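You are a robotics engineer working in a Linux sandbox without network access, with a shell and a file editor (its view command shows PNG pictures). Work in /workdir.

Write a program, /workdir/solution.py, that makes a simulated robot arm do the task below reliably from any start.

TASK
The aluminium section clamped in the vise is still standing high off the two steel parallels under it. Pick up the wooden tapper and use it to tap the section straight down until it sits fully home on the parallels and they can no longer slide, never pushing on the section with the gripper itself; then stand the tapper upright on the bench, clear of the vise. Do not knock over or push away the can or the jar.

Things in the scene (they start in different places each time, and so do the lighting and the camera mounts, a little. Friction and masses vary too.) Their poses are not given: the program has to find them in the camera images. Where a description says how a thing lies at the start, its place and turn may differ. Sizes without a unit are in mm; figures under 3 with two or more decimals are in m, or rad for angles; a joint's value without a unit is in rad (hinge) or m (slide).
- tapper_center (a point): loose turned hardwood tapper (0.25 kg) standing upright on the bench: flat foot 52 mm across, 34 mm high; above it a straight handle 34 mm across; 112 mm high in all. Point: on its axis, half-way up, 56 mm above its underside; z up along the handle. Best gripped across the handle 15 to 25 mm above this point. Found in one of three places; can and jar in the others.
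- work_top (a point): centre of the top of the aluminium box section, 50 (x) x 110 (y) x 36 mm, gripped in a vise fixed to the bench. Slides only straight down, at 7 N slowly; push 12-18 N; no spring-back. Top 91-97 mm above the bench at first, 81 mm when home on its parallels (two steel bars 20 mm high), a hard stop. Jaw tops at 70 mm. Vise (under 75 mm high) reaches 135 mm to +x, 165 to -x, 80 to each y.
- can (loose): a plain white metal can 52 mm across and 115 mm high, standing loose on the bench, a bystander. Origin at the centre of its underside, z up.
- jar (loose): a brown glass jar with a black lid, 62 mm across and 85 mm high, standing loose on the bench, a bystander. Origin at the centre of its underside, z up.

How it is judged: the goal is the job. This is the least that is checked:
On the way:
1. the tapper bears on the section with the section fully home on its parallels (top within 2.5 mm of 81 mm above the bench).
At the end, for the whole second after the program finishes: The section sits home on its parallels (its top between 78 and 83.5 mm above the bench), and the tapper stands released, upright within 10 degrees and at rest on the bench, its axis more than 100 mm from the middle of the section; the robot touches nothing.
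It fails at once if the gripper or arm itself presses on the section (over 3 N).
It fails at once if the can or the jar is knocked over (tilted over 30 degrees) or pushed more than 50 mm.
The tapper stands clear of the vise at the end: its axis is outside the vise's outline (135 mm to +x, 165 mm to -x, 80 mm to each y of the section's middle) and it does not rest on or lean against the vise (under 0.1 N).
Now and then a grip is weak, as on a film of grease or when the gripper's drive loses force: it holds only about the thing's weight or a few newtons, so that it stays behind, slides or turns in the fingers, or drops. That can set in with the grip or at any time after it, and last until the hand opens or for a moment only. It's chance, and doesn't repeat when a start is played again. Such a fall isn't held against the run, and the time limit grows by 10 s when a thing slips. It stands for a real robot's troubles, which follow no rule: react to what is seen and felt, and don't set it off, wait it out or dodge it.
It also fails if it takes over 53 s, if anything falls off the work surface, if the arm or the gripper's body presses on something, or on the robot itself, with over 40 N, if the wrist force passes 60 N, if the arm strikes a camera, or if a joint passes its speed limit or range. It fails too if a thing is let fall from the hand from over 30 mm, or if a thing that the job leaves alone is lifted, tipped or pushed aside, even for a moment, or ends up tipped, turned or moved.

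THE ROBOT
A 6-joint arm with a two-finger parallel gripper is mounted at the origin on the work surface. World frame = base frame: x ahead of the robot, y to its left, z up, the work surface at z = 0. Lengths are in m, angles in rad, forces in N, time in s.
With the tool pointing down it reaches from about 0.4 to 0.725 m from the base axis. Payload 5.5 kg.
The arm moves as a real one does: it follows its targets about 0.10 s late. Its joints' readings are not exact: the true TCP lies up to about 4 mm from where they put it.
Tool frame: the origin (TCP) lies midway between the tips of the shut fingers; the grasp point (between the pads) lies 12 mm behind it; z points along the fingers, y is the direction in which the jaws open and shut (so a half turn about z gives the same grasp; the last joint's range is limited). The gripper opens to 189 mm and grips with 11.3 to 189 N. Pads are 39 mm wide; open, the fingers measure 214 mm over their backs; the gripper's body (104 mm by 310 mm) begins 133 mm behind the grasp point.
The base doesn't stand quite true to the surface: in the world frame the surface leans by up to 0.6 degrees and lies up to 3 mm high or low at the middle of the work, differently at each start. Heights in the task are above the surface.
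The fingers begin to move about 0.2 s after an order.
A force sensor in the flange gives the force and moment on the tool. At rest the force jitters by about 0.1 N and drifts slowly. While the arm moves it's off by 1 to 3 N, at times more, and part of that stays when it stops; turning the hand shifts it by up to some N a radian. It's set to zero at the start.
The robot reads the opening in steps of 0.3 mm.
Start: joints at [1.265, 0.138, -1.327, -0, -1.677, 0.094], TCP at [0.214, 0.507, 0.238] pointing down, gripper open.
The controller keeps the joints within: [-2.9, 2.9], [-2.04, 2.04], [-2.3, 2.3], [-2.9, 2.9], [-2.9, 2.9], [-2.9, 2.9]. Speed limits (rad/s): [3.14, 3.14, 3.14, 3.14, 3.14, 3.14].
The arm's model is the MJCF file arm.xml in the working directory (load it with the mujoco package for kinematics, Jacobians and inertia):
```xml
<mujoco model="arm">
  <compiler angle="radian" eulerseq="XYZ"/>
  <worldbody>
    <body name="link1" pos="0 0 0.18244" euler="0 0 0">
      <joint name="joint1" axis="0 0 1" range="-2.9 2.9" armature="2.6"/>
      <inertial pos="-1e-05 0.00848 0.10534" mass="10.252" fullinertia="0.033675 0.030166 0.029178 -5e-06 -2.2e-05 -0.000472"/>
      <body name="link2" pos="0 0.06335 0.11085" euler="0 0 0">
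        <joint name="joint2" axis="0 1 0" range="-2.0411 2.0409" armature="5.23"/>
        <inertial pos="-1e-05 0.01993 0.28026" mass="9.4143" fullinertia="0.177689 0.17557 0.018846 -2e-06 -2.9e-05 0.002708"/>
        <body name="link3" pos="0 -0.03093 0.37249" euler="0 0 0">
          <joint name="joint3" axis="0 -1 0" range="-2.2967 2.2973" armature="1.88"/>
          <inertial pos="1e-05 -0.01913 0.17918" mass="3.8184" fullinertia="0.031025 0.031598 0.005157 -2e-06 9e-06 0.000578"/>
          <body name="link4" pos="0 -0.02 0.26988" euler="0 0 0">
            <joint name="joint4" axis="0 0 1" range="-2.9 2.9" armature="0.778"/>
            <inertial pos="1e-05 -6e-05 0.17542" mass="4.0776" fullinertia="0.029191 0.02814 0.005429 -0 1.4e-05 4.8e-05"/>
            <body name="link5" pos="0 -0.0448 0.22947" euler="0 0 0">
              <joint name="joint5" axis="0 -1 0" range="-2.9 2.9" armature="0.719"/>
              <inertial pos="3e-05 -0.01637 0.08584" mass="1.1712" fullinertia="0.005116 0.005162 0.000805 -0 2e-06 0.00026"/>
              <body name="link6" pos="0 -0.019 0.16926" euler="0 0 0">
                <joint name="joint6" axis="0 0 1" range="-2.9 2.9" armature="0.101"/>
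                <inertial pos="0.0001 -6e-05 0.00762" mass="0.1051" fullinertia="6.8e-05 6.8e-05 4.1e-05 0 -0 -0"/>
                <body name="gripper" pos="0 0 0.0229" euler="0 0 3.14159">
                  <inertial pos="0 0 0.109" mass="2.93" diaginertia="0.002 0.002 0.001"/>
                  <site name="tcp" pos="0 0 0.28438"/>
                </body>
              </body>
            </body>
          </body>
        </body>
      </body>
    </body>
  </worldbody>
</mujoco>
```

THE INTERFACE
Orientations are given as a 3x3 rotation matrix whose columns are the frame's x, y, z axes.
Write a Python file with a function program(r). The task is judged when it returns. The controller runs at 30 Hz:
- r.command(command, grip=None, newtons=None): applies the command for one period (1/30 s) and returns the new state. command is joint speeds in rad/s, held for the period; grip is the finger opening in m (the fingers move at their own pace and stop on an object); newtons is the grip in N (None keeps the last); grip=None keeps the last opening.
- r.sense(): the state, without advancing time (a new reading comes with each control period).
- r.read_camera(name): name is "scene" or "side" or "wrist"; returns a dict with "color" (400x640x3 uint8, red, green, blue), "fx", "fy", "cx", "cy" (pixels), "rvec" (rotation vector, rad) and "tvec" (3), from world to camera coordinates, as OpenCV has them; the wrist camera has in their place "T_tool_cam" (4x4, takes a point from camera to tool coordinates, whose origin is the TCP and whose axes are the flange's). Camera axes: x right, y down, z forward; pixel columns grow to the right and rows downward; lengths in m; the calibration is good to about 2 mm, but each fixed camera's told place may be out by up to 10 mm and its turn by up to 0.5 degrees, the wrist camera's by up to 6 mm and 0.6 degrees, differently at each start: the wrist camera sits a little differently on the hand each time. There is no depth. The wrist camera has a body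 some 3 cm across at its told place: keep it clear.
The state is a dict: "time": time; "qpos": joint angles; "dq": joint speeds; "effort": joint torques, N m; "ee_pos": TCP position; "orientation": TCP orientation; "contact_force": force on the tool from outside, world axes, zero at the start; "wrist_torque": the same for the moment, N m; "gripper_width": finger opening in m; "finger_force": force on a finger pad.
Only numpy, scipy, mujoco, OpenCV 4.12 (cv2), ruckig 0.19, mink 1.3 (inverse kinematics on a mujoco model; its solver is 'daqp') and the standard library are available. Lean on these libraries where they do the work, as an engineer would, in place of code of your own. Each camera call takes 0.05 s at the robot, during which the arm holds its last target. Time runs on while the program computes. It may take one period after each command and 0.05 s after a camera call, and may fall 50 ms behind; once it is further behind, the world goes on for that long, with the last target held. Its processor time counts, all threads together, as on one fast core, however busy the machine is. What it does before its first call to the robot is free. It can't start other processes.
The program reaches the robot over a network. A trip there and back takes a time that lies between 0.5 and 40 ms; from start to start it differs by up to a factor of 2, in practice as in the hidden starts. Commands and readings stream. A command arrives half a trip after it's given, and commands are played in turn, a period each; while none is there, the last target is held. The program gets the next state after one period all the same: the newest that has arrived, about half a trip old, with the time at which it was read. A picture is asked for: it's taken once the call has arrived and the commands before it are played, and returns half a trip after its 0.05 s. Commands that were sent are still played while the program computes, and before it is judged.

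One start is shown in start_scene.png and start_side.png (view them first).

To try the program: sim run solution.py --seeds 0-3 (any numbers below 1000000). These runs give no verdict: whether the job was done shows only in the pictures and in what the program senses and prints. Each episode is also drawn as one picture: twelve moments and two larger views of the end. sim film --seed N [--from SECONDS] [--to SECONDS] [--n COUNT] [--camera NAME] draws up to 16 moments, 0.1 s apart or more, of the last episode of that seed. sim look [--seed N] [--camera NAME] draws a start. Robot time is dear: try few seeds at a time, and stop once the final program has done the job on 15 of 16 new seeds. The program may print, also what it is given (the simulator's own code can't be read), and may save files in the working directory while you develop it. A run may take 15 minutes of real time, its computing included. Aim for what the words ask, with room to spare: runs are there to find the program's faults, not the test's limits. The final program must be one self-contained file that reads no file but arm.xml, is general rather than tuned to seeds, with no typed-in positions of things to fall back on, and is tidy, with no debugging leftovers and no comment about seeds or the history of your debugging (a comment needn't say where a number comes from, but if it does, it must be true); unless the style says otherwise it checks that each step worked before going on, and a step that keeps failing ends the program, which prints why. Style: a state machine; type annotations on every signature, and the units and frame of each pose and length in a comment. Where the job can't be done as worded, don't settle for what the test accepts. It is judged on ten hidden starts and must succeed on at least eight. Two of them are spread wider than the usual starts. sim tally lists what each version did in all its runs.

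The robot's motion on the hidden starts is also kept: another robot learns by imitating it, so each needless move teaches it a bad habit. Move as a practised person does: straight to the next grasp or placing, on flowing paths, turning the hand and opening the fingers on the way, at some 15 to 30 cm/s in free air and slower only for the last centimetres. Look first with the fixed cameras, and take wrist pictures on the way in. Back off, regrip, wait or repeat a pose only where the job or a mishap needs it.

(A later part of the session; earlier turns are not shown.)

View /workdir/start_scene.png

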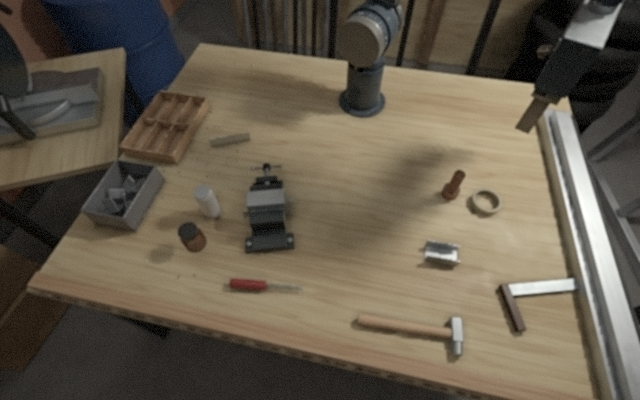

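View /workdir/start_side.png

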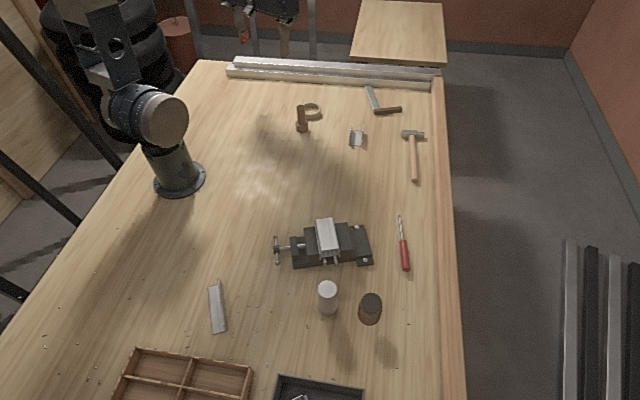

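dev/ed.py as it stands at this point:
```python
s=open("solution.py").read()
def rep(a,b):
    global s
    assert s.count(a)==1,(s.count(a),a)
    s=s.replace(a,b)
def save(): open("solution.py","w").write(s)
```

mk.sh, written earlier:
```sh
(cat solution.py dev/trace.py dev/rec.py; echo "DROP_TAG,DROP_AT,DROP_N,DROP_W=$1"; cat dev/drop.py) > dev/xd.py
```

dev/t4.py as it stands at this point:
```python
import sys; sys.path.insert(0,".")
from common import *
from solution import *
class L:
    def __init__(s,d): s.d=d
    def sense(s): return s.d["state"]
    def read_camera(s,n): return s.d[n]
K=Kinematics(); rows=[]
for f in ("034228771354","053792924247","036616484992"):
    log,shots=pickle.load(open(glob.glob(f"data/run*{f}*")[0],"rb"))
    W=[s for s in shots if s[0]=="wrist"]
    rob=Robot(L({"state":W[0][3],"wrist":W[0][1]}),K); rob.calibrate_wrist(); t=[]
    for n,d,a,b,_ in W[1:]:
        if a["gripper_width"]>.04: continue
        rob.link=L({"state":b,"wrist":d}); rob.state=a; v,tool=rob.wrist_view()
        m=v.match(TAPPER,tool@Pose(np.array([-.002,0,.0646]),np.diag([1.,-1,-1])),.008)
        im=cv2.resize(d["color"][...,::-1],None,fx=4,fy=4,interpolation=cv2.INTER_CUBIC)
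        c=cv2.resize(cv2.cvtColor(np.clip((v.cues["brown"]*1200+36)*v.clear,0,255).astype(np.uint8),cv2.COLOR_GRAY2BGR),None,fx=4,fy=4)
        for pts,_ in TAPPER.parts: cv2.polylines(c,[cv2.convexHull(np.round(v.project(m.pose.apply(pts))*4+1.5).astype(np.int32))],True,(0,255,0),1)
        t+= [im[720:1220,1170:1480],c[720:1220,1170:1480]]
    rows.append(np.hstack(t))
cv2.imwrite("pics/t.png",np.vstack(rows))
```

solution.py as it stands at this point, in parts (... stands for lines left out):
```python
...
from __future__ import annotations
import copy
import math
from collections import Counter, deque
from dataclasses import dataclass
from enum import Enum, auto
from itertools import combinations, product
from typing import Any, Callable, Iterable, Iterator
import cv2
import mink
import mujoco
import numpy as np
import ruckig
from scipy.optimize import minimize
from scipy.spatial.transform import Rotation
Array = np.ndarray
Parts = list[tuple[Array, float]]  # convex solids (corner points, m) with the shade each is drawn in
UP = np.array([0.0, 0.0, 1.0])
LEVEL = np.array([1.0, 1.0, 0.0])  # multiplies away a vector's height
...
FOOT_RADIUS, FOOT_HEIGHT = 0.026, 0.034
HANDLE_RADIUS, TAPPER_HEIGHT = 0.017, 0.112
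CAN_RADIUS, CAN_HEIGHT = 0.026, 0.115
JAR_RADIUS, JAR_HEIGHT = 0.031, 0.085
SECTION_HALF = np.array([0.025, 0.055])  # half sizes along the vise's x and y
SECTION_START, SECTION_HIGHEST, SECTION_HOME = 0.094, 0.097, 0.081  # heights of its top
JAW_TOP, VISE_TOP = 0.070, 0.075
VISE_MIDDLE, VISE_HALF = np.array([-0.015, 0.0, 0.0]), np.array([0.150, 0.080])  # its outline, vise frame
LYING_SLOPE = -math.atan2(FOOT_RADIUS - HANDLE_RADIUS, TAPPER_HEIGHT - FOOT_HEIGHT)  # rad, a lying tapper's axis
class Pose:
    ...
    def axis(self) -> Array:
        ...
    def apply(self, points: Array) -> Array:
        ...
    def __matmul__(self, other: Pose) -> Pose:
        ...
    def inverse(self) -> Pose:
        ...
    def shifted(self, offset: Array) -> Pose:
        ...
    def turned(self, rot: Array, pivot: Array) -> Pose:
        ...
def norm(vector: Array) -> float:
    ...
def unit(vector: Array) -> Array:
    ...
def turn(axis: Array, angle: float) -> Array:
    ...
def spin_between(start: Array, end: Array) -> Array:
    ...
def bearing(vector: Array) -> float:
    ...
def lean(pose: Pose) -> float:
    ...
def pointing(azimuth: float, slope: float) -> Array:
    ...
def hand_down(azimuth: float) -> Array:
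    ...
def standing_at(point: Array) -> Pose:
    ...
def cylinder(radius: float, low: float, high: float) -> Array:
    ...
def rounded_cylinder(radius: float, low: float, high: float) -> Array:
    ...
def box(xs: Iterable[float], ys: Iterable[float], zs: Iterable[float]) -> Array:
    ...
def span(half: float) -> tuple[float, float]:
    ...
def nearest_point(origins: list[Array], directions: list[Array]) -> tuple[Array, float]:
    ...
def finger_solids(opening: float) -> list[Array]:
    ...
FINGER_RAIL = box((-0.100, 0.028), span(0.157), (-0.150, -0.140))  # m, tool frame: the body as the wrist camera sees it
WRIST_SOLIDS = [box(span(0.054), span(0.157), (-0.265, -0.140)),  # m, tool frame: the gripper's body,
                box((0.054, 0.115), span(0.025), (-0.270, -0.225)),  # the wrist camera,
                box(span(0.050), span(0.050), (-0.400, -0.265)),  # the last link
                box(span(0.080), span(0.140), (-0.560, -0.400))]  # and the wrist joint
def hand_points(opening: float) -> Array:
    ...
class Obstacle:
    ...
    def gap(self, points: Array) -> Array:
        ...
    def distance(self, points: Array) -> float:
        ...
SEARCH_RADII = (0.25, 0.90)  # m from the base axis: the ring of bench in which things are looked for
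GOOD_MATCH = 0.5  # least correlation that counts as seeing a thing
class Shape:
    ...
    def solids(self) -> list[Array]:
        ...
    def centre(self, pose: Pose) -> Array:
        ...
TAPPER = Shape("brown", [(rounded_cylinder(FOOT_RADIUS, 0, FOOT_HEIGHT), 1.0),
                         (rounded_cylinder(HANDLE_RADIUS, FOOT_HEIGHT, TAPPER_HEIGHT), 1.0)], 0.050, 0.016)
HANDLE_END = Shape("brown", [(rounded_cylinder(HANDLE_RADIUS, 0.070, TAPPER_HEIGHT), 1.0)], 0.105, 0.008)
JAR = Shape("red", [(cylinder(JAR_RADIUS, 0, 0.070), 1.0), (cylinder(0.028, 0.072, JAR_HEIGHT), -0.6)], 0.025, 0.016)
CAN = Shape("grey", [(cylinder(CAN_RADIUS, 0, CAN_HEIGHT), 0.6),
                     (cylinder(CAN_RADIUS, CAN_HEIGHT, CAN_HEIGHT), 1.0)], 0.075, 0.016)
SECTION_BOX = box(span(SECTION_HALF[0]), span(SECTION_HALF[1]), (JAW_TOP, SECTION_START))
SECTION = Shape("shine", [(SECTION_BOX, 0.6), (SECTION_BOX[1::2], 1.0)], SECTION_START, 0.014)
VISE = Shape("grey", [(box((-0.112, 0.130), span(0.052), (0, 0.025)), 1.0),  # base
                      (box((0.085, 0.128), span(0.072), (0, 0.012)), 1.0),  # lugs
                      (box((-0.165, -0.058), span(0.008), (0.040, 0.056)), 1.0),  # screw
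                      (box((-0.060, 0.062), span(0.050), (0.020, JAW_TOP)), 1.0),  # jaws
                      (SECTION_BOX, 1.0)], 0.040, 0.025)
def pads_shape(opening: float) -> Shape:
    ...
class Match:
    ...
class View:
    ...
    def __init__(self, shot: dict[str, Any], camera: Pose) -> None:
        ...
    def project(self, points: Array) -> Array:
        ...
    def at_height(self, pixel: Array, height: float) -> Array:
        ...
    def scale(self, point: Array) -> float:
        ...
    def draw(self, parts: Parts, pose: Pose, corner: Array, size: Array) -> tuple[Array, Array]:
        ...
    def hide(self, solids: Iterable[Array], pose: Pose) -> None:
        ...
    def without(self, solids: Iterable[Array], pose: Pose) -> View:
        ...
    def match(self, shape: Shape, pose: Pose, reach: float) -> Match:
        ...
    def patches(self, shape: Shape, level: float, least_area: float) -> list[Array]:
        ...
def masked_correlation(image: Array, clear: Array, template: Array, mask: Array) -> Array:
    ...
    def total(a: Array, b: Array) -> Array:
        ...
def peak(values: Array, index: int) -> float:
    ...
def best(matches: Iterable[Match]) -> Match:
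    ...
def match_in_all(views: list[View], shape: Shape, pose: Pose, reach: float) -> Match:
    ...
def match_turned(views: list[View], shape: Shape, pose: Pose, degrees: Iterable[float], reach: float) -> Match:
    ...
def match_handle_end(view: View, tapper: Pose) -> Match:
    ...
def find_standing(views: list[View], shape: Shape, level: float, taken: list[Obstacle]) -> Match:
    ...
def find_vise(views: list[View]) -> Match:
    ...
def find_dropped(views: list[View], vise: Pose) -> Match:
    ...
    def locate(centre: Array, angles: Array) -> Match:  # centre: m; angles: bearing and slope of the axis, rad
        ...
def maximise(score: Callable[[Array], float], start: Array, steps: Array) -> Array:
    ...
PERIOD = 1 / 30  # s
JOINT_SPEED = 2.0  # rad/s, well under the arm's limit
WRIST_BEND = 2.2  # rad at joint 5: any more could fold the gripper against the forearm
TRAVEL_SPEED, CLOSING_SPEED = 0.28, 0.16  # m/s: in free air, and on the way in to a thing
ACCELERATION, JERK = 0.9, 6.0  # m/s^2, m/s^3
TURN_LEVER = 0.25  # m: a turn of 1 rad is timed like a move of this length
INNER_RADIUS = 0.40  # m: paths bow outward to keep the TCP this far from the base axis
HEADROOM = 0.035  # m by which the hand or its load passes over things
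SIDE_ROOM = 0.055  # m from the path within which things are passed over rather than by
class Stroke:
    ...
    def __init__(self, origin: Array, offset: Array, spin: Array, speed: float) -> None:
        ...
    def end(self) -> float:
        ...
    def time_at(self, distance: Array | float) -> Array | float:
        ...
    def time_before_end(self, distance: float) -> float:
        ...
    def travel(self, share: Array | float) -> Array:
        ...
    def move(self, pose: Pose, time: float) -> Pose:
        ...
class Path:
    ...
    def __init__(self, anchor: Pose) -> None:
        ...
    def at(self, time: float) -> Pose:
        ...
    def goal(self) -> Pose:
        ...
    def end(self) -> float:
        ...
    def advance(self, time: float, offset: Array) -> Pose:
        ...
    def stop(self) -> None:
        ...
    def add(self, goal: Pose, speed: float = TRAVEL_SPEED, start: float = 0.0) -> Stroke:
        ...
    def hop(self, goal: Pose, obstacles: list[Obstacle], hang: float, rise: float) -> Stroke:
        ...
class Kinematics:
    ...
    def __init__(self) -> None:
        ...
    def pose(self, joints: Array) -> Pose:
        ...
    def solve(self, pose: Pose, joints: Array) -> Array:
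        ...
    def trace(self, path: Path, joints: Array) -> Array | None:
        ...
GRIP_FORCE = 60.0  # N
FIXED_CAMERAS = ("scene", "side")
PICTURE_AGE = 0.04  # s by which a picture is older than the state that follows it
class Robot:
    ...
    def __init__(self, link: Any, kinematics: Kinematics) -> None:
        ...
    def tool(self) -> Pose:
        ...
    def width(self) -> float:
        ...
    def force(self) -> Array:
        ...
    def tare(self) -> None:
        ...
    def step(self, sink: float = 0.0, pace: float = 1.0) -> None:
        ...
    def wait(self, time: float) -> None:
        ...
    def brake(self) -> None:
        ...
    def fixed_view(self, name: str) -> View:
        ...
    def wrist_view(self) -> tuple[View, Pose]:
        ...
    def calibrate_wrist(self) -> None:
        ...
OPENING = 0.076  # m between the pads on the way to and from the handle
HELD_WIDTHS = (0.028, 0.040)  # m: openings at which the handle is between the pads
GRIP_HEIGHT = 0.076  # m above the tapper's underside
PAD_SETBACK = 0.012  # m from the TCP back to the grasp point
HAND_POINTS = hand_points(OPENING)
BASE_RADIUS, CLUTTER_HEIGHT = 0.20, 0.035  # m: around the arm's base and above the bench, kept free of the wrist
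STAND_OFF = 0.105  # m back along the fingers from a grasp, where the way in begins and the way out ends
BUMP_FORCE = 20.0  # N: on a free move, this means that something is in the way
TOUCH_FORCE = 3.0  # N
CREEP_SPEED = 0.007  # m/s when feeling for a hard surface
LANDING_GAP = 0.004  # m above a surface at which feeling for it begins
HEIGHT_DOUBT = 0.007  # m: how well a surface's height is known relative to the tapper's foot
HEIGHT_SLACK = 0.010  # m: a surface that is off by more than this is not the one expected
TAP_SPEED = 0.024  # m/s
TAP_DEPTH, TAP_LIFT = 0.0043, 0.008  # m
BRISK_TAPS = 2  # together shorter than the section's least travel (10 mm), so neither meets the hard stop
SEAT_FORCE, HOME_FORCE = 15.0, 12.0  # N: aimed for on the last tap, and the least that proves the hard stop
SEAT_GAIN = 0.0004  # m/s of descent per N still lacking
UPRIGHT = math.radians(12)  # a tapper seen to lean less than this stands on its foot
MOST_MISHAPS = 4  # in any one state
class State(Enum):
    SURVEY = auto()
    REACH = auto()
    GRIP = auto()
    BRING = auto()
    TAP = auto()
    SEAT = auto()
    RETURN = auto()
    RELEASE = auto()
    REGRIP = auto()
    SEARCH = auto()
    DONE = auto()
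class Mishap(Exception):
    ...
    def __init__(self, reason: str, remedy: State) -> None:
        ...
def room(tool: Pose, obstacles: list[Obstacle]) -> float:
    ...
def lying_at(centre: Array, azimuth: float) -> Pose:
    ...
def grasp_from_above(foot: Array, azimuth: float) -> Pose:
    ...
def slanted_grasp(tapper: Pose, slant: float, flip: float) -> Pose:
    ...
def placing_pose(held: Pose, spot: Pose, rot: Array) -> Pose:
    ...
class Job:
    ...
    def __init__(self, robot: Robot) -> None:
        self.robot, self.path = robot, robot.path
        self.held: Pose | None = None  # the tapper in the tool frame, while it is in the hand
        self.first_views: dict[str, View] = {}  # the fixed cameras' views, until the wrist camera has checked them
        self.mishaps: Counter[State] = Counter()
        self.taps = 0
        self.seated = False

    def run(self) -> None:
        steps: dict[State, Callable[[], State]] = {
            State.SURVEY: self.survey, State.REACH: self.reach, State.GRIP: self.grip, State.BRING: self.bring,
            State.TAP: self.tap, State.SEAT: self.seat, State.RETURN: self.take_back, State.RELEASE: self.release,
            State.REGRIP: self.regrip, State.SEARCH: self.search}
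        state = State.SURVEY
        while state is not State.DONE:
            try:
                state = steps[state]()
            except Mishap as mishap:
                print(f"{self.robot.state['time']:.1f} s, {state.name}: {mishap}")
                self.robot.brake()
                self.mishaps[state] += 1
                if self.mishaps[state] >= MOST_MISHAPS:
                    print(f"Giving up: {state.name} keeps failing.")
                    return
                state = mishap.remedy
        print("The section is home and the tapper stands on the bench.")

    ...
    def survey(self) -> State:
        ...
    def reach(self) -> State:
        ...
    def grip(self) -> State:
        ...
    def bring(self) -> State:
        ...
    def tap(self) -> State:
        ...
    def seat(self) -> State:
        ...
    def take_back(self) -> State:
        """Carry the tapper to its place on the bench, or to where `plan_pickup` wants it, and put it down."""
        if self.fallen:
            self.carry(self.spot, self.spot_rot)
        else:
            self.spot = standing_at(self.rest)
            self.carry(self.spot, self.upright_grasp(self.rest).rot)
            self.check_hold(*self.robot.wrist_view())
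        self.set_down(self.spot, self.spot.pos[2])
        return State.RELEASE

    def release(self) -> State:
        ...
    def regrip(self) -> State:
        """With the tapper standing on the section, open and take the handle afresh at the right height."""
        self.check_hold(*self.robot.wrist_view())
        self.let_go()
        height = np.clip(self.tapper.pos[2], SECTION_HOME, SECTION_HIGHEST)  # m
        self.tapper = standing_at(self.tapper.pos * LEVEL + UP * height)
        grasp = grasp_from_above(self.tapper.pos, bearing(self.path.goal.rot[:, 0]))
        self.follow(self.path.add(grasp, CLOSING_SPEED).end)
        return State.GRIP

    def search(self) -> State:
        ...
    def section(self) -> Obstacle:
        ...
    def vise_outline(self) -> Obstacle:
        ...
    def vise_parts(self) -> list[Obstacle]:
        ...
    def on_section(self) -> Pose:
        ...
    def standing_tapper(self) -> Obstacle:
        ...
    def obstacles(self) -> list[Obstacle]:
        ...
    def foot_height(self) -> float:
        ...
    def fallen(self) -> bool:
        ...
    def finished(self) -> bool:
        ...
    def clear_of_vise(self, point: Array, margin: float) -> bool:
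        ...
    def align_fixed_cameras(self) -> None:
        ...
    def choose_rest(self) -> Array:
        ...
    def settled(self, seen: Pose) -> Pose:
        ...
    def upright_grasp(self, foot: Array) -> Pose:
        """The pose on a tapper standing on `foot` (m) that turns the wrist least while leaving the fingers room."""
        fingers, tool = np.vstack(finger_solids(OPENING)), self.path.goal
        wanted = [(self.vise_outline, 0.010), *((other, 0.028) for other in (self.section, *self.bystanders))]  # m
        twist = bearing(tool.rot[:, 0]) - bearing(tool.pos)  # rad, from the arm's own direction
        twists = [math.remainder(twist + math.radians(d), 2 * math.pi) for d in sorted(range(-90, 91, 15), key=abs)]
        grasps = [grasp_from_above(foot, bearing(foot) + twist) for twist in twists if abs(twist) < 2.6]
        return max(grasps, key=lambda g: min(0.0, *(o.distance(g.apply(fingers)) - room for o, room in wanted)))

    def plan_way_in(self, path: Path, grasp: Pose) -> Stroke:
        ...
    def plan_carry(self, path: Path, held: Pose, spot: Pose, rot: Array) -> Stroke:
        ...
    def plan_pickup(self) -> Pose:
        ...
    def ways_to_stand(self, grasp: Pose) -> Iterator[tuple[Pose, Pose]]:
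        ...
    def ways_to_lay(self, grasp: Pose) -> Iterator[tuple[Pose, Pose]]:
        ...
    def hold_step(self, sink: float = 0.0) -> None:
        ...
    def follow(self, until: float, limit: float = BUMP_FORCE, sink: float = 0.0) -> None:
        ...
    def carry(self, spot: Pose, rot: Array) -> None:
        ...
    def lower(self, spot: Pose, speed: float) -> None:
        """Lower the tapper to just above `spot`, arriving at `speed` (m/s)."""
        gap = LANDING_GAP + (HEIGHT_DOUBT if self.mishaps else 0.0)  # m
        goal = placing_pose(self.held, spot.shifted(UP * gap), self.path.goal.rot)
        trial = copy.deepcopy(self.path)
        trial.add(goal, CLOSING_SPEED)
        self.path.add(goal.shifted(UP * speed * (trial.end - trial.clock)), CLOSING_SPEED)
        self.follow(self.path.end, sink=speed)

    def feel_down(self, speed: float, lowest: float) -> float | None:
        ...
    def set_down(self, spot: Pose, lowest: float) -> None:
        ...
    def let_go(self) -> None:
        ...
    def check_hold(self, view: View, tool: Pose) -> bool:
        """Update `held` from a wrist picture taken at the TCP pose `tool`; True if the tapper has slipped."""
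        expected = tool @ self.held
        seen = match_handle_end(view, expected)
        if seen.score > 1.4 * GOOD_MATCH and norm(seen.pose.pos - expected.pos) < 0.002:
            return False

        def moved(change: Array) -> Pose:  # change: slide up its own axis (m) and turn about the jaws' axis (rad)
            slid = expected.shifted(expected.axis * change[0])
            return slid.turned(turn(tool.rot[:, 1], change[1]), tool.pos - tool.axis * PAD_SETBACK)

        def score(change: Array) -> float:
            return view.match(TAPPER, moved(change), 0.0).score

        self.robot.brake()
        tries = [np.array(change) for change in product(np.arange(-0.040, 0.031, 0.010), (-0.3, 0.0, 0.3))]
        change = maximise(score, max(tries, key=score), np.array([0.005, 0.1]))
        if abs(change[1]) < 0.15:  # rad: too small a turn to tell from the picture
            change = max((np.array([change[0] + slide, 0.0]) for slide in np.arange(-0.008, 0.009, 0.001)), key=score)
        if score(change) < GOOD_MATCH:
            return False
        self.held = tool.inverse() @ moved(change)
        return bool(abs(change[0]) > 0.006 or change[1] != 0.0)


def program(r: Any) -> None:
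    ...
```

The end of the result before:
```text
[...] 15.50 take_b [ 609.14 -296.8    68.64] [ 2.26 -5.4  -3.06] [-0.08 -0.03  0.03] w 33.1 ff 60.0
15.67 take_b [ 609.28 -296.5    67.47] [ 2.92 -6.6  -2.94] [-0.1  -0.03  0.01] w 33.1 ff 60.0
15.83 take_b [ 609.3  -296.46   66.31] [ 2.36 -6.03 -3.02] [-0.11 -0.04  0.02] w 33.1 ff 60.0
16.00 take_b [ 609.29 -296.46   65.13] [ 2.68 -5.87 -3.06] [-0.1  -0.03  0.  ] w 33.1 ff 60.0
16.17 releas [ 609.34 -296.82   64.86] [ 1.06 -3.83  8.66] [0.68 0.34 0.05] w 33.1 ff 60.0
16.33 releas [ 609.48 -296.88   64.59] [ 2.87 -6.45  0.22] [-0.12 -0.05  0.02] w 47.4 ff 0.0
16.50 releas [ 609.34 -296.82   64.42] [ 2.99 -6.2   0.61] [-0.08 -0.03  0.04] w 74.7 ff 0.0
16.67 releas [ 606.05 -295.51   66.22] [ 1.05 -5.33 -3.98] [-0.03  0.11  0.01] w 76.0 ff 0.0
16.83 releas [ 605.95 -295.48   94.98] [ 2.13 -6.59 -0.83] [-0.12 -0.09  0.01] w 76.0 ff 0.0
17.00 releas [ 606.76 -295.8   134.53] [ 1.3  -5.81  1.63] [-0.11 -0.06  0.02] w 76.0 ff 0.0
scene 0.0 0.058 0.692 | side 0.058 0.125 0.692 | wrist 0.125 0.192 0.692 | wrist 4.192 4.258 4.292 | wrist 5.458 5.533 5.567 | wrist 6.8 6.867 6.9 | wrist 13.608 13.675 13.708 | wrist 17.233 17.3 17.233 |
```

```bash
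cd /workdir; sed -i 's/for f in ("034228771354","053792924247","036616484992")/for f in ("722451429834",)/; s/m=v.match(TAPPER,\(.*\),.008)/m=match_handle_end(v,\1)/' dev/t4.py; python3 dev/t4.py
```

View /workdir/pics/t.png

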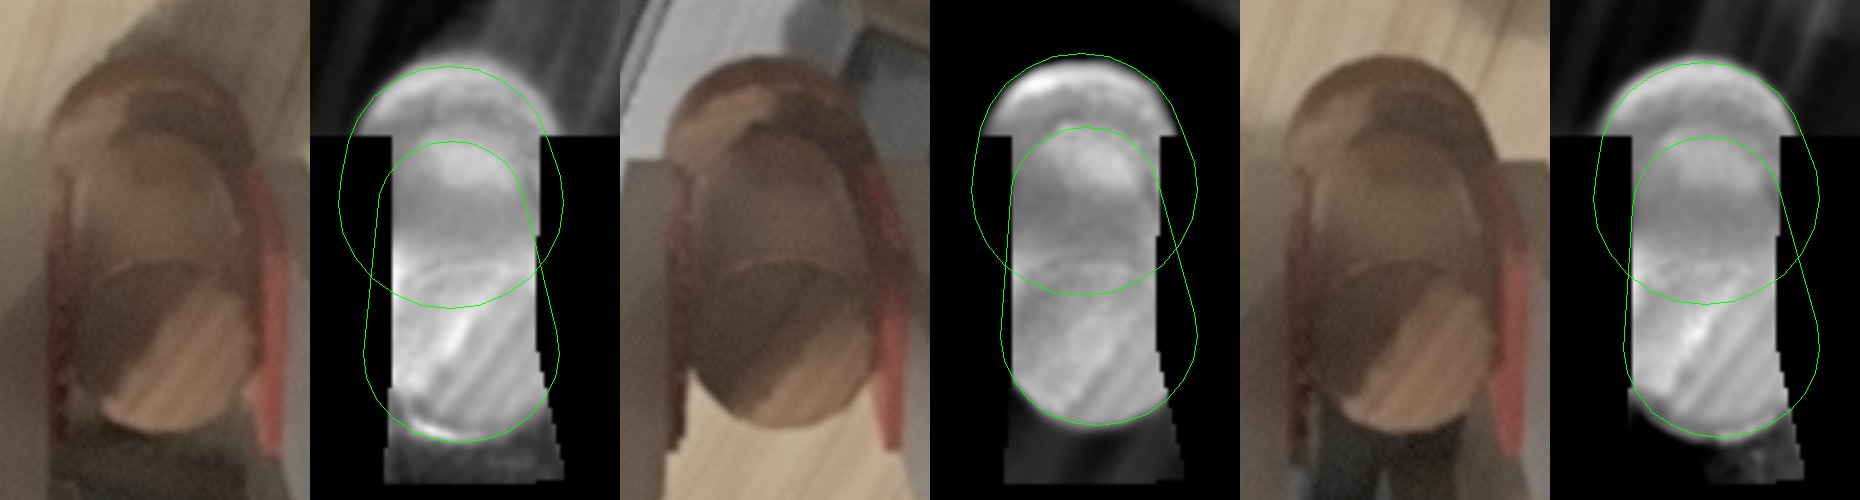

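```bash
cd /workdir; cat > dev/e7.py <<'E'
from ed import *
rep('''        """Update `held` from a wrist picture taken at the TCP pose `tool`; True if the tapper has slipped."""
        expected = tool @ self.held
        seen = match_handle_end(view, expected)
        if seen.score > 1.4 * GOOD_MATCH and norm(seen.pose.pos - expected.pos) < 0.002:
            return False
''','''        """Whether a wrist picture taken at the TCP pose `tool` shows that the tapper has slipped in the fingers."""
        expected = tool @ self.held
        seen = match_handle_end(view, expected)
        shift = float((seen.pose.pos - expected.pos) @ tool.rot[:, 0])  # m along the tool's x axis
        if seen.score > 1.4 * GOOD_MATCH and abs(shift) < 0.004:
            self.sag = max(2 * shift, 0.0)  # from the camera's place, a slide looks like a shift of half its length
            return False
        self.robot.brake()
        return self.measure_hold(view, tool)

    def measure_hold(self, view: View, tool: Pose) -> bool:
        """Update `held` from a wrist picture taken at the TCP pose `tool`; True if it has clearly changed."""
        expected = tool @ self.held
''')
rep('''        self.robot.brake()
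        tries =''','''        tries =''')
rep('''        self.check_hold(*self.robot.wrist_view())
        self.let_go()''','''        self.measure_hold(*self.robot.wrist_view())
        self.let_go()''')
rep("gap = LANDING_GAP + (HEIGHT_DOUBT if self.mishaps else 0.0)  # m","gap = LANDING_GAP + max(self.sag, HEIGHT_DOUBT if self.mishaps else 0.0)  # m")
rep("        self.first_views: dict","        self.sag = 0.0  # m by which it may hang lower than `held` says\n        self.first_views: dict")
rep("        self.held = tool.inverse() @ moved(change)\n","        self.held, self.sag = tool.inverse() @ moved(change), HEIGHT_DOUBT\n")
rep("wanted = [(self.vise_outline, 0.010), *((other, 0.028) for other in (self.section, *self.bystanders))]  # m","wanted = [*((part, 0.018) for part in self.vise_parts), *((other, 0.028) for other in self.bystanders)]  # m")
rep("- room for o, room in wanted","- gap for o, gap in wanted")
rep('''        fingers, tool = np.vstack(finger_solids(OPENING)), self.path.goal
''','''        fingers, tool = HAND_POINTS[HAND_POINTS[:, 2] > -0.100], self.path.goal  # m, tool frame; TCP pose
''')
save()
E
python3 dev/e7.py; python3 dev/t3.py 2>/dev/null | head -14 | awk '{print $1,$(NF-2),$(NF-1),$NF}' | tr '\n' ';'; echo; sim run solution.py --seeds 200-207 | grep -v "^  printed"
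```

```text

seed 200: ran (16.76 s, 0.46 s of it while the program computed)
  peaks (forces smoothed over 0.04 s; joint_speed as a share of its limit): {'wrist_N': 15.12, 'joint_speed': 0.16}
    Hard stop at 82.3 mm under 17.3 N.
    The section is home and the tapper stands on the bench.
seed 201: ran (15.41 s, 0.42 s of it while the program computed)
  peaks (forces smoothed over 0.04 s; joint_speed as a share of its limit): {'wrist_N': 13.0, 'joint_speed': 0.18}
    Hard stop at 79.3 mm under 15.7 N.
    The section is home and the tapper stands on the bench.
seed 202: ran (18.26 s, 0.44 s of it while the program computed)
  peaks (forces smoothed over 0.04 s; joint_speed as a share of its limit): {'wrist_N': 14.33, 'joint_speed': 0.18}
    Hard stop at 77.9 mm under 16.6 N.
    The section is home and the tapper stands on the bench.
seed 203: ran (17.28 s, 0.44 s of it while the program computed)
  peaks (forces smoothed over 0.04 s; joint_speed as a share of its limit): {'wrist_N': 12.9, 'joint_speed': 0.25}
    Hard stop at 82.6 mm under 14.0 N.
    The section is home and the tapper stands on the bench.
seed 204: ran (15.62 s, 0.44 s of it while the program computed)
  peaks (forces smoothed over 0.04 s; joint_speed as a share of its limit): {'wrist_N': 15.07, 'joint_speed': 0.25}
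    Hard stop at 80.5 mm under 16.8 N.
    The section is home and the tapper stands on the bench.
seed 205: ran (15.71 s, 0.43 s of it while the program computed)
  peaks (forces smoothed over 0.04 s; joint_speed as a share of its limit): {'wrist_N': 14.85, 'joint_speed': 0.2}
    Hard stop at 80.3 mm under 17.7 N.
    The section is home and the tapper stands on the bench.
seed 206: ran (16.78 s, 0.47 s of it while the program computed)
  peaks (forces smoothed over 0.04 s; joint_speed as a share of its limit): {'wrist_N': 13.19, 'joint_speed': 0.16}
    Hard stop at 81.7 mm under 15.9 N.
    The section is home and the tapper stands on the bench.
seed 207: ran (16.99 s, 0.52 s of it while the program computed)
  peaks (forces smoothed over 0.04 s; joint_speed as a share of its limit): {'wrist_N': 13.35, 'joint_speed': 0.29}
    Hard stop at 82.9 mm under 16.3 N.
    The section is home and the tapper stands on the bench.
seed 200 drawn, picture: /workdir/pics/film_50_200.png
seed 201 drawn, picture: /workdir/pics/film_50_201.png
seed 202 drawn, picture: /workdir/pics/film_50_202.png
seed 203 drawn, picture: /workdir/pics/film_50_203.png
seed 204 drawn, picture: /workdir/pics/film_50_204.png
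seed 205 drawn, picture: /workdir/pics/film_50_205.png
seed 206 drawn, picture: /workdir/pics/film_50_206.png
seed 207 drawn, picture: /workdir/pics/film_50_207.png
8 run
```

```bash
cd /workdir; sim run solution.py --seeds 208-215 | grep -v "^  printed\|drawn"; python3 - <<'E'
import cv2,glob,numpy as np
t=[]
for s in range(200,216):
    im=cv2.imread(sorted(glob.glob(f"pics/film_*_{s}.png"))[-1])[675:]
    a=np.hstack([im[60:360,110:490],im[60:360,760:1080]]); cv2.putText(a,str(s),(5,22),0,.7,(0,255,255),2); t.append(a)
for k in (0,1): cv2.imwrite(f"pics/end{k}.png",np.vstack([np.hstack(t[i:i+2]) for i in range(8*k,8*k+8,2)]))
E
```

View /workdir/pics/end0.png

View /workdir/pics/end1.png

```text
seed 208: ran (15.02 s, 0.43 s of it while the program computed)
  peaks (forces smoothed over 0.04 s; joint_speed as a share of its limit): {'wrist_N': 12.86, 'joint_speed': 0.16}
    Hard stop at 80.4 mm under 16.1 N.
    The section is home and the tapper stands on the bench.
seed 209: ran (18.07 s, 0.39 s of it while the program computed)
  peaks (forces smoothed over 0.04 s; joint_speed as a share of its limit): {'wrist_N': 13.46, 'joint_speed': 0.23}
    Hard stop at 80.0 mm under 15.8 N.
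    The section is home and the tapper stands on the bench.
seed 210: ran (16.86 s, 0.51 s of it while the program computed)
  peaks (forces smoothed over 0.04 s; joint_speed as a share of its limit): {'wrist_N': 14.76, 'joint_speed': 0.22}
    Hard stop at 79.9 mm under 15.9 N.
    The section is home and the tapper stands on the bench.
seed 211: ran (16.57 s, 0.47 s of it while the program computed)
  peaks (forces smoothed over 0.04 s; joint_speed as a share of its limit): {'wrist_N': 10.73, 'joint_speed': 0.22}
    Hard stop at 81.8 mm under 13.4 N.
    The section is home and the tapper stands on the bench.
seed 212: ran (15.76 s, 0.44 s of it while the program computed)
  peaks (forces smoothed over 0.04 s; joint_speed as a share of its limit): {'wrist_N': 13.24, 'joint_speed': 0.24}
    Hard stop at 80.4 mm under 16.2 N.
    The section is home and the tapper stands on the bench.
seed 213: ran (16.47 s, 0.46 s of it while the program computed)
  peaks (forces smoothed over 0.04 s; joint_speed as a share of its limit): {'wrist_N': 15.99, 'joint_speed': 0.23}
    Hard stop at 81.4 mm under 17.1 N.
    The section is home and the tapper stands on the bench.
seed 214: ran (16.52 s, 0.4 s of it while the program computed)
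  peaks (forces smoothed over 0.04 s; joint_speed as a share of its limit): {'wrist_N': 13.41, 'joint_speed': 0.19}
    Hard stop at 77.9 mm under 16.4 N.
    The section is home and the tapper stands on the bench.
seed 215: ran (16.37 s, 0.43 s of it while the program computed)
  peaks (forces smoothed over 0.04 s; joint_speed as a share of its limit): {'wrist_N': 16.16, 'joint_speed': 0.22}
    Hard stop at 78.6 mm under 16.8 N.
    The section is home and the tapper stands on the bench.
8 run
```

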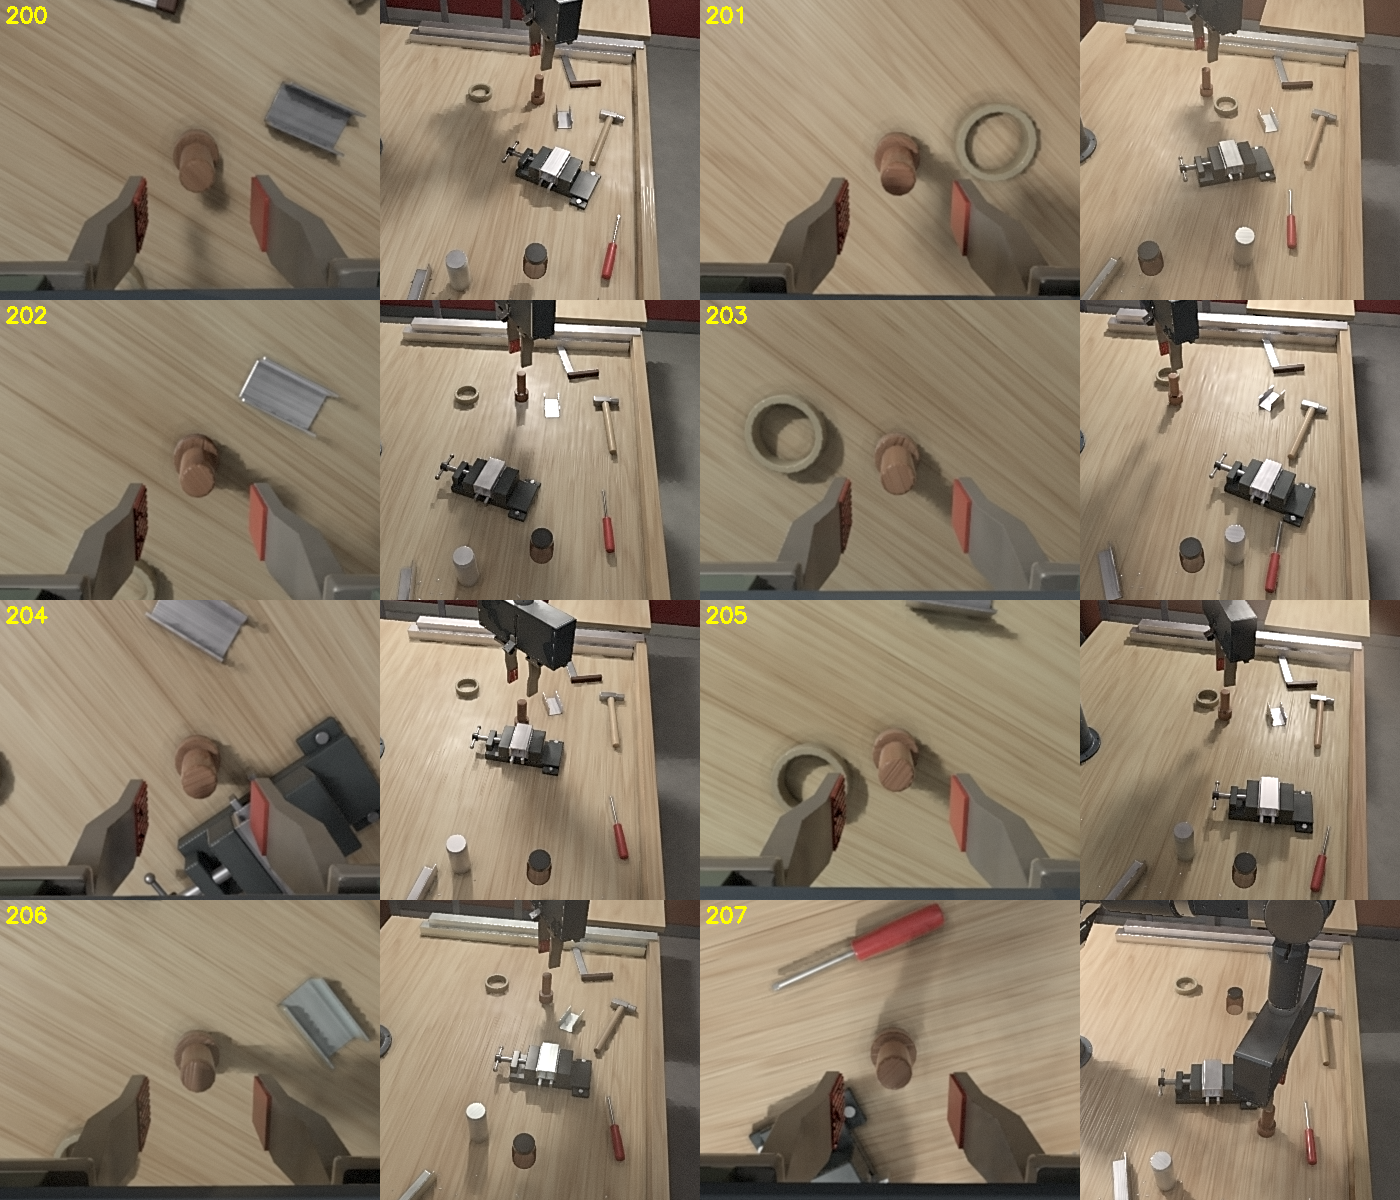

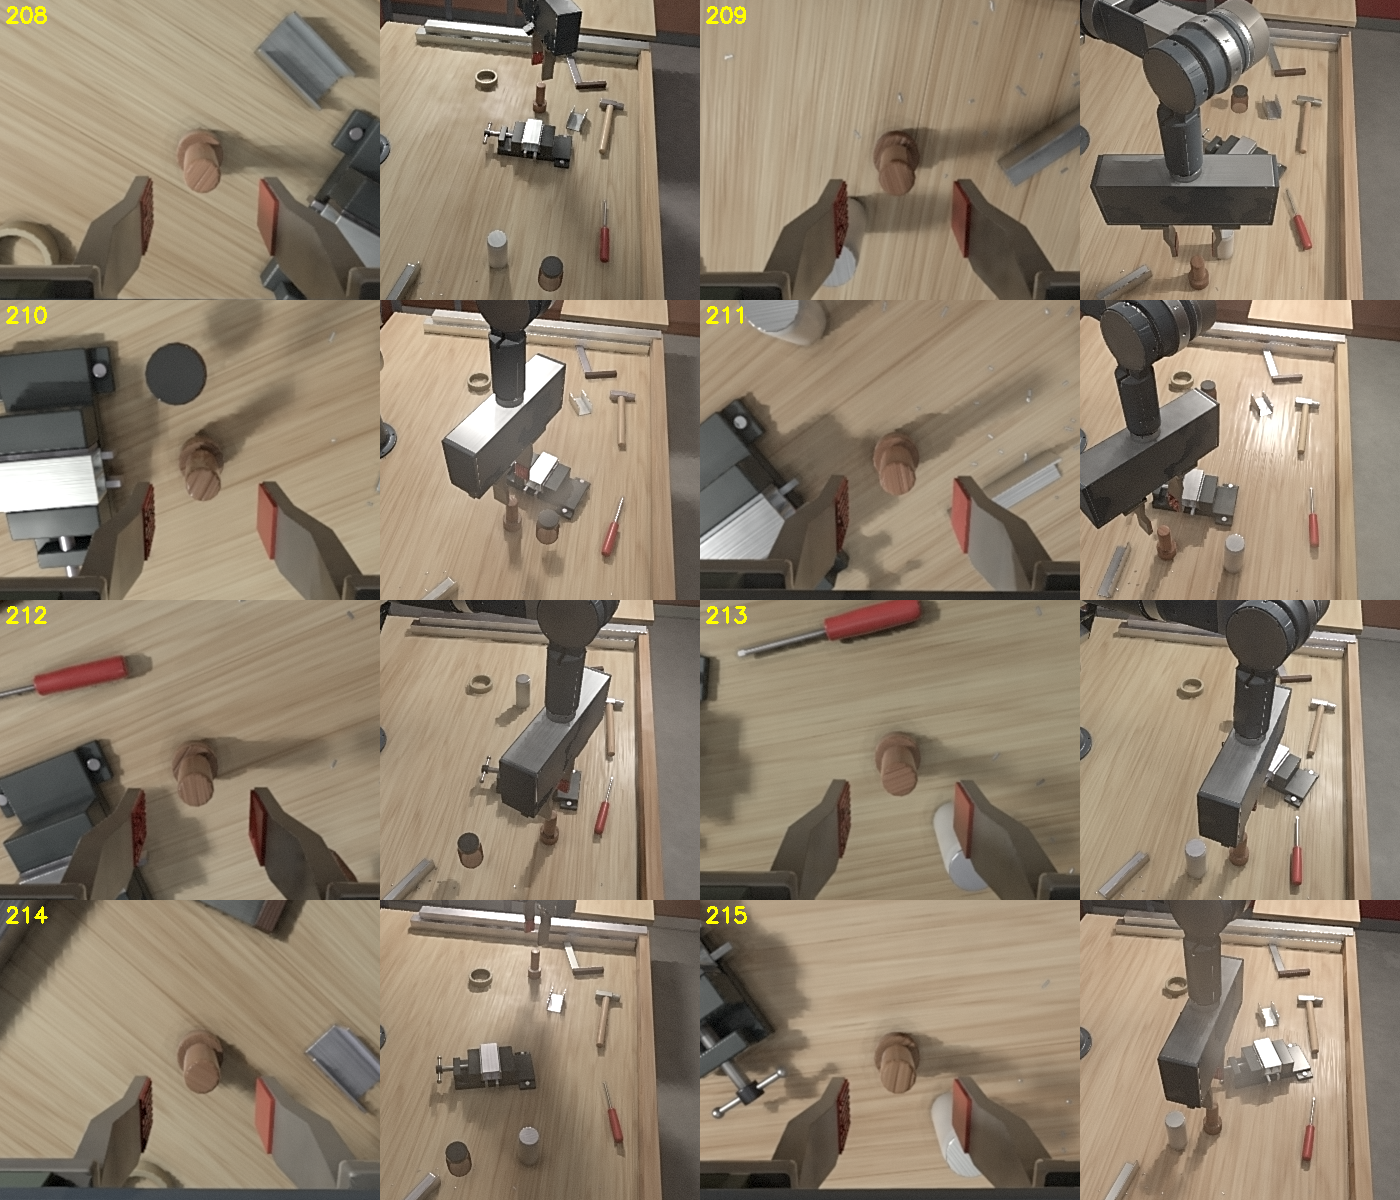

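```bash
cd /workdir; sh dev/mk.sh '"bring",25,3,.0345'; sim run dev/xd.py --seeds 35 | grep -v "^        \|drawn"
sh dev/mk.sh '"bring",27,8,.05'; sim run dev/xd.py --seeds 30 | grep -v "^        \|drawn"
python3 - <<'E'
import ast,re
src=open("solution.py").read(); t=ast.parse(src)
for n in ast.walk(t):
    if isinstance(n,ast.FunctionDef):
        if n.returns is None or any(a.annotation is None and a.arg!="self" for a in n.args.args): print("unannotated",n.name)
        if len(re.findall(r"\b"+n.name+r"\b",src))<2 and not n.name.startswith("__"): print("unused",n.name)
for n in set(re.findall(r"\b[A-Z][A-Z_]{2,}\b",src)):
    if len(re.findall(r"\b"+n+r"\b",src))<2: print("once",n)
print(len(src.splitlines()),max(map(len,src.splitlines())), "seed" in src)
E
sim tally solution.py | tail -30
```

```text
seed 35: ran (22.5 s, 0.95 s of it while the program computed)
  peaks (forces smoothed over 0.04 s; joint_speed as a share of its limit): {'wrist_N': 14.13, 'joint_speed': 0.24}
  printed:
      survey 0.0-0.2  tapper [ 575. -368.    0.] ax [0. 0. 1.]
      reach 0.2-5.1  tapper [ 580. -360.    0.] ax [0. 0. 1.]
      grip 5.1-5.7 held [ 1.1 -0.1 65. ] foot -0.0 F [-2.4  2.1  2.8] 
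      bring 5.7-10.4 held [ 1.1 -0.1 92.5] foot 96.8 F [-1.4 -0.6  4.5] 
    10.4 s, BRING: the tapper slipped in the fingers
      regrip 10.6-11.8  tapper [467.  71.  97.] ax [0. 0. 1.]
      grip 11.8-12.4 held [ 1.5 -0.7 64.4] foot 96.5 F [ 0.4 -0.5  5.8] 
    Hard stop at 86.1 mm under 16.8 N.
      seat 12.4-15.5 held [ 1.5 -0.7 64.4] foot 86.1 F [-1.6 -2.  16.8] 
      take_back 15.5-19.9 held [ 1.5 -0.7 64.4] foot 2.2 F [1.3 1.7 5.8] 
      release 19.9-21.2  tapper [ 577. -358.   -0.] ax [0. 0. 1.]
    The section is home and the tapper stands on the bench.
    data/run_1799222896662794029.pkl
1 run
seed 30: ran (43.28 s, 1.61 s of it while the program computed)
  peaks (forces smoothed over 0.04 s; joint_speed as a share of its limit): {'wrist_N': 14.99, 'joint_speed': 0.44}
  printed:
      survey 0.0-0.2  tapper [ 626. -316.    0.] ax [0. 0. 1.]
      reach 0.2-5.0  tapper [ 628. -317.    0.] ax [0. 0. 1.]
      grip 5.0-5.5 held [-2.6  0.2 64.9] foot 0.0 F [ 2.6 -1.3  1.3] 
      bring 5.5-7.4  
    7.4 s, BRING: the tapper has left the fingers
      search 7.6-8.7  tapper [ 567. -243.   30.] ax [ 0.99 -0.08 -0.11]
      reach 8.7-11.8  tapper [ 568. -238.   30.] ax [ 0.98 -0.15 -0.11]
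      grip 11.8-12.3 held [-80.3   0.6 -20.3] foot 29.9 F [-0.7 -0.7 -1.1] 
      take_back 12.3-18.1 held [-80.3   0.6 -20.3] foot 30.4 F [-1.2 -0.4  4.9] 
      release 18.1-19.4  tapper [ 642. -353.   30.] ax [-0.9  -0.42 -0.11]
      reach 19.4-21.7  tapper [ 629. -359.   30.] ax [-0.9  -0.42 -0.11]
      grip 21.7-22.3 held [-67.4  -4.4  50.6] foot 29.9 F [ 0.3 -0.4  0.4] 
      take_back 22.3-26.9 held [-67.4  -4.4  50.6] foot 3.5 F [-1.1  1.   4. ] 
      release 26.9-28.2  tapper [ 622. -318.   -0.] ax [0. 0. 1.]
      reach 28.2-30.1  tapper [ 621. -324.   -0.] ax [0. 0. 1.]
      grip 30.1-30.7 held [-2.3  0.  64.9] foot 0.0 F [ 1.  -0.4  1.6] 
      bring 30.7-32.6 held [-2.3  0.  64.9] foot 113.0 F [-0.6  1.  -0.7] 
      tap 32.6-33.9 held [-2.3  0.  64.9] foot 91.8 F [-1.1  1.4 -0.3] 
      tap 33.9-35.3 held [-2.3  0.  64.9] foot 88.9 F [-1.   2.  -0.5] 
    Hard stop at 79.7 mm under 17.0 N.
      seat 35.3-37.1 held [-2.3  0.  64.9] foot 79.7 F [-2.5  1.2 16.8] 
      take_back 37.1-40.7 held [-2.3  0.  64.9] foot 3.1 F [-2.  -1.4  8.7] 
      release 40.7-42.0  tapper [ 629. -320.   -0.] ax [0. 0. 1.]
    The section is home and the tapper stands on the bench.
    data/run_1799222946715956694.pkl
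1 run
unused program
once MORPH_OPEN
once LINE_AA
once TM_CCORR
once CC_STAT_AREA
1203 120 False
versions 1-3: 17 runs
version 4, dev/x.py: 8 runs, on seeds 20-27; peak wrist force 14 N, highest fall 0 mm, largest shift of a thing to be left alone 0 mm
version 5, dev/xd.py: 2 runs, on seeds 30-31; peak wrist force 16 N, highest fall 96 mm, largest shift of a thing to be left alone 0 mm
version 6, dev/xd.py: 1 runs, on seeds 30; peak wrist force 16 N, highest fall 61 mm, largest shift of a thing to be left alone 0 mm
version 7, dev/xd.py: 2 runs, on seeds 32-33; peak wrist force 14 N, highest fall 42 mm, largest shift of a thing to be left alone 1 mm
version 8, dev/xd.py: 1 runs, on seeds 34; peak wrist force 14 N, highest fall 0 mm, largest shift of a thing to be left alone 0 mm
version 9, dev/xd.py: 1 runs, on seeds 35; peak wrist force 13 N, highest fall 8 mm, largest shift of a thing to be left alone 0 mm
version 10, dev/xd.py: 1 runs, on seeds 33; peak wrist force 15 N, highest fall 59 mm, largest shift of a thing to be left alone 0 mm
version 11, solution.py: 8 runs, on seeds 100-107; peak wrist force 16 N, highest fall 0 mm, largest shift of a thing to be left alone 0 mm
version 12, dev/x.py: 1 runs, on seeds 106; peak wrist force 12 N, highest fall 0 mm, largest shift of a thing to be left alone 0 mm
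version 13, solution.py as it stands: 16 runs, on seeds 200-215; peak wrist force 16 N, highest fall 0 mm, largest shift of a thing to be left alone 0 mm
version 14, dev/xd.py: 1 runs, on seeds 35; peak wrist force 14 N, highest fall 8 mm, largest shift of a thing to be left alone 0 mm
version 15, dev/xd.py: 1 runs, on seeds 30; peak wrist force 15 N, highest fall 71 mm, largest shift of a thing to be left alone 0 mm
```

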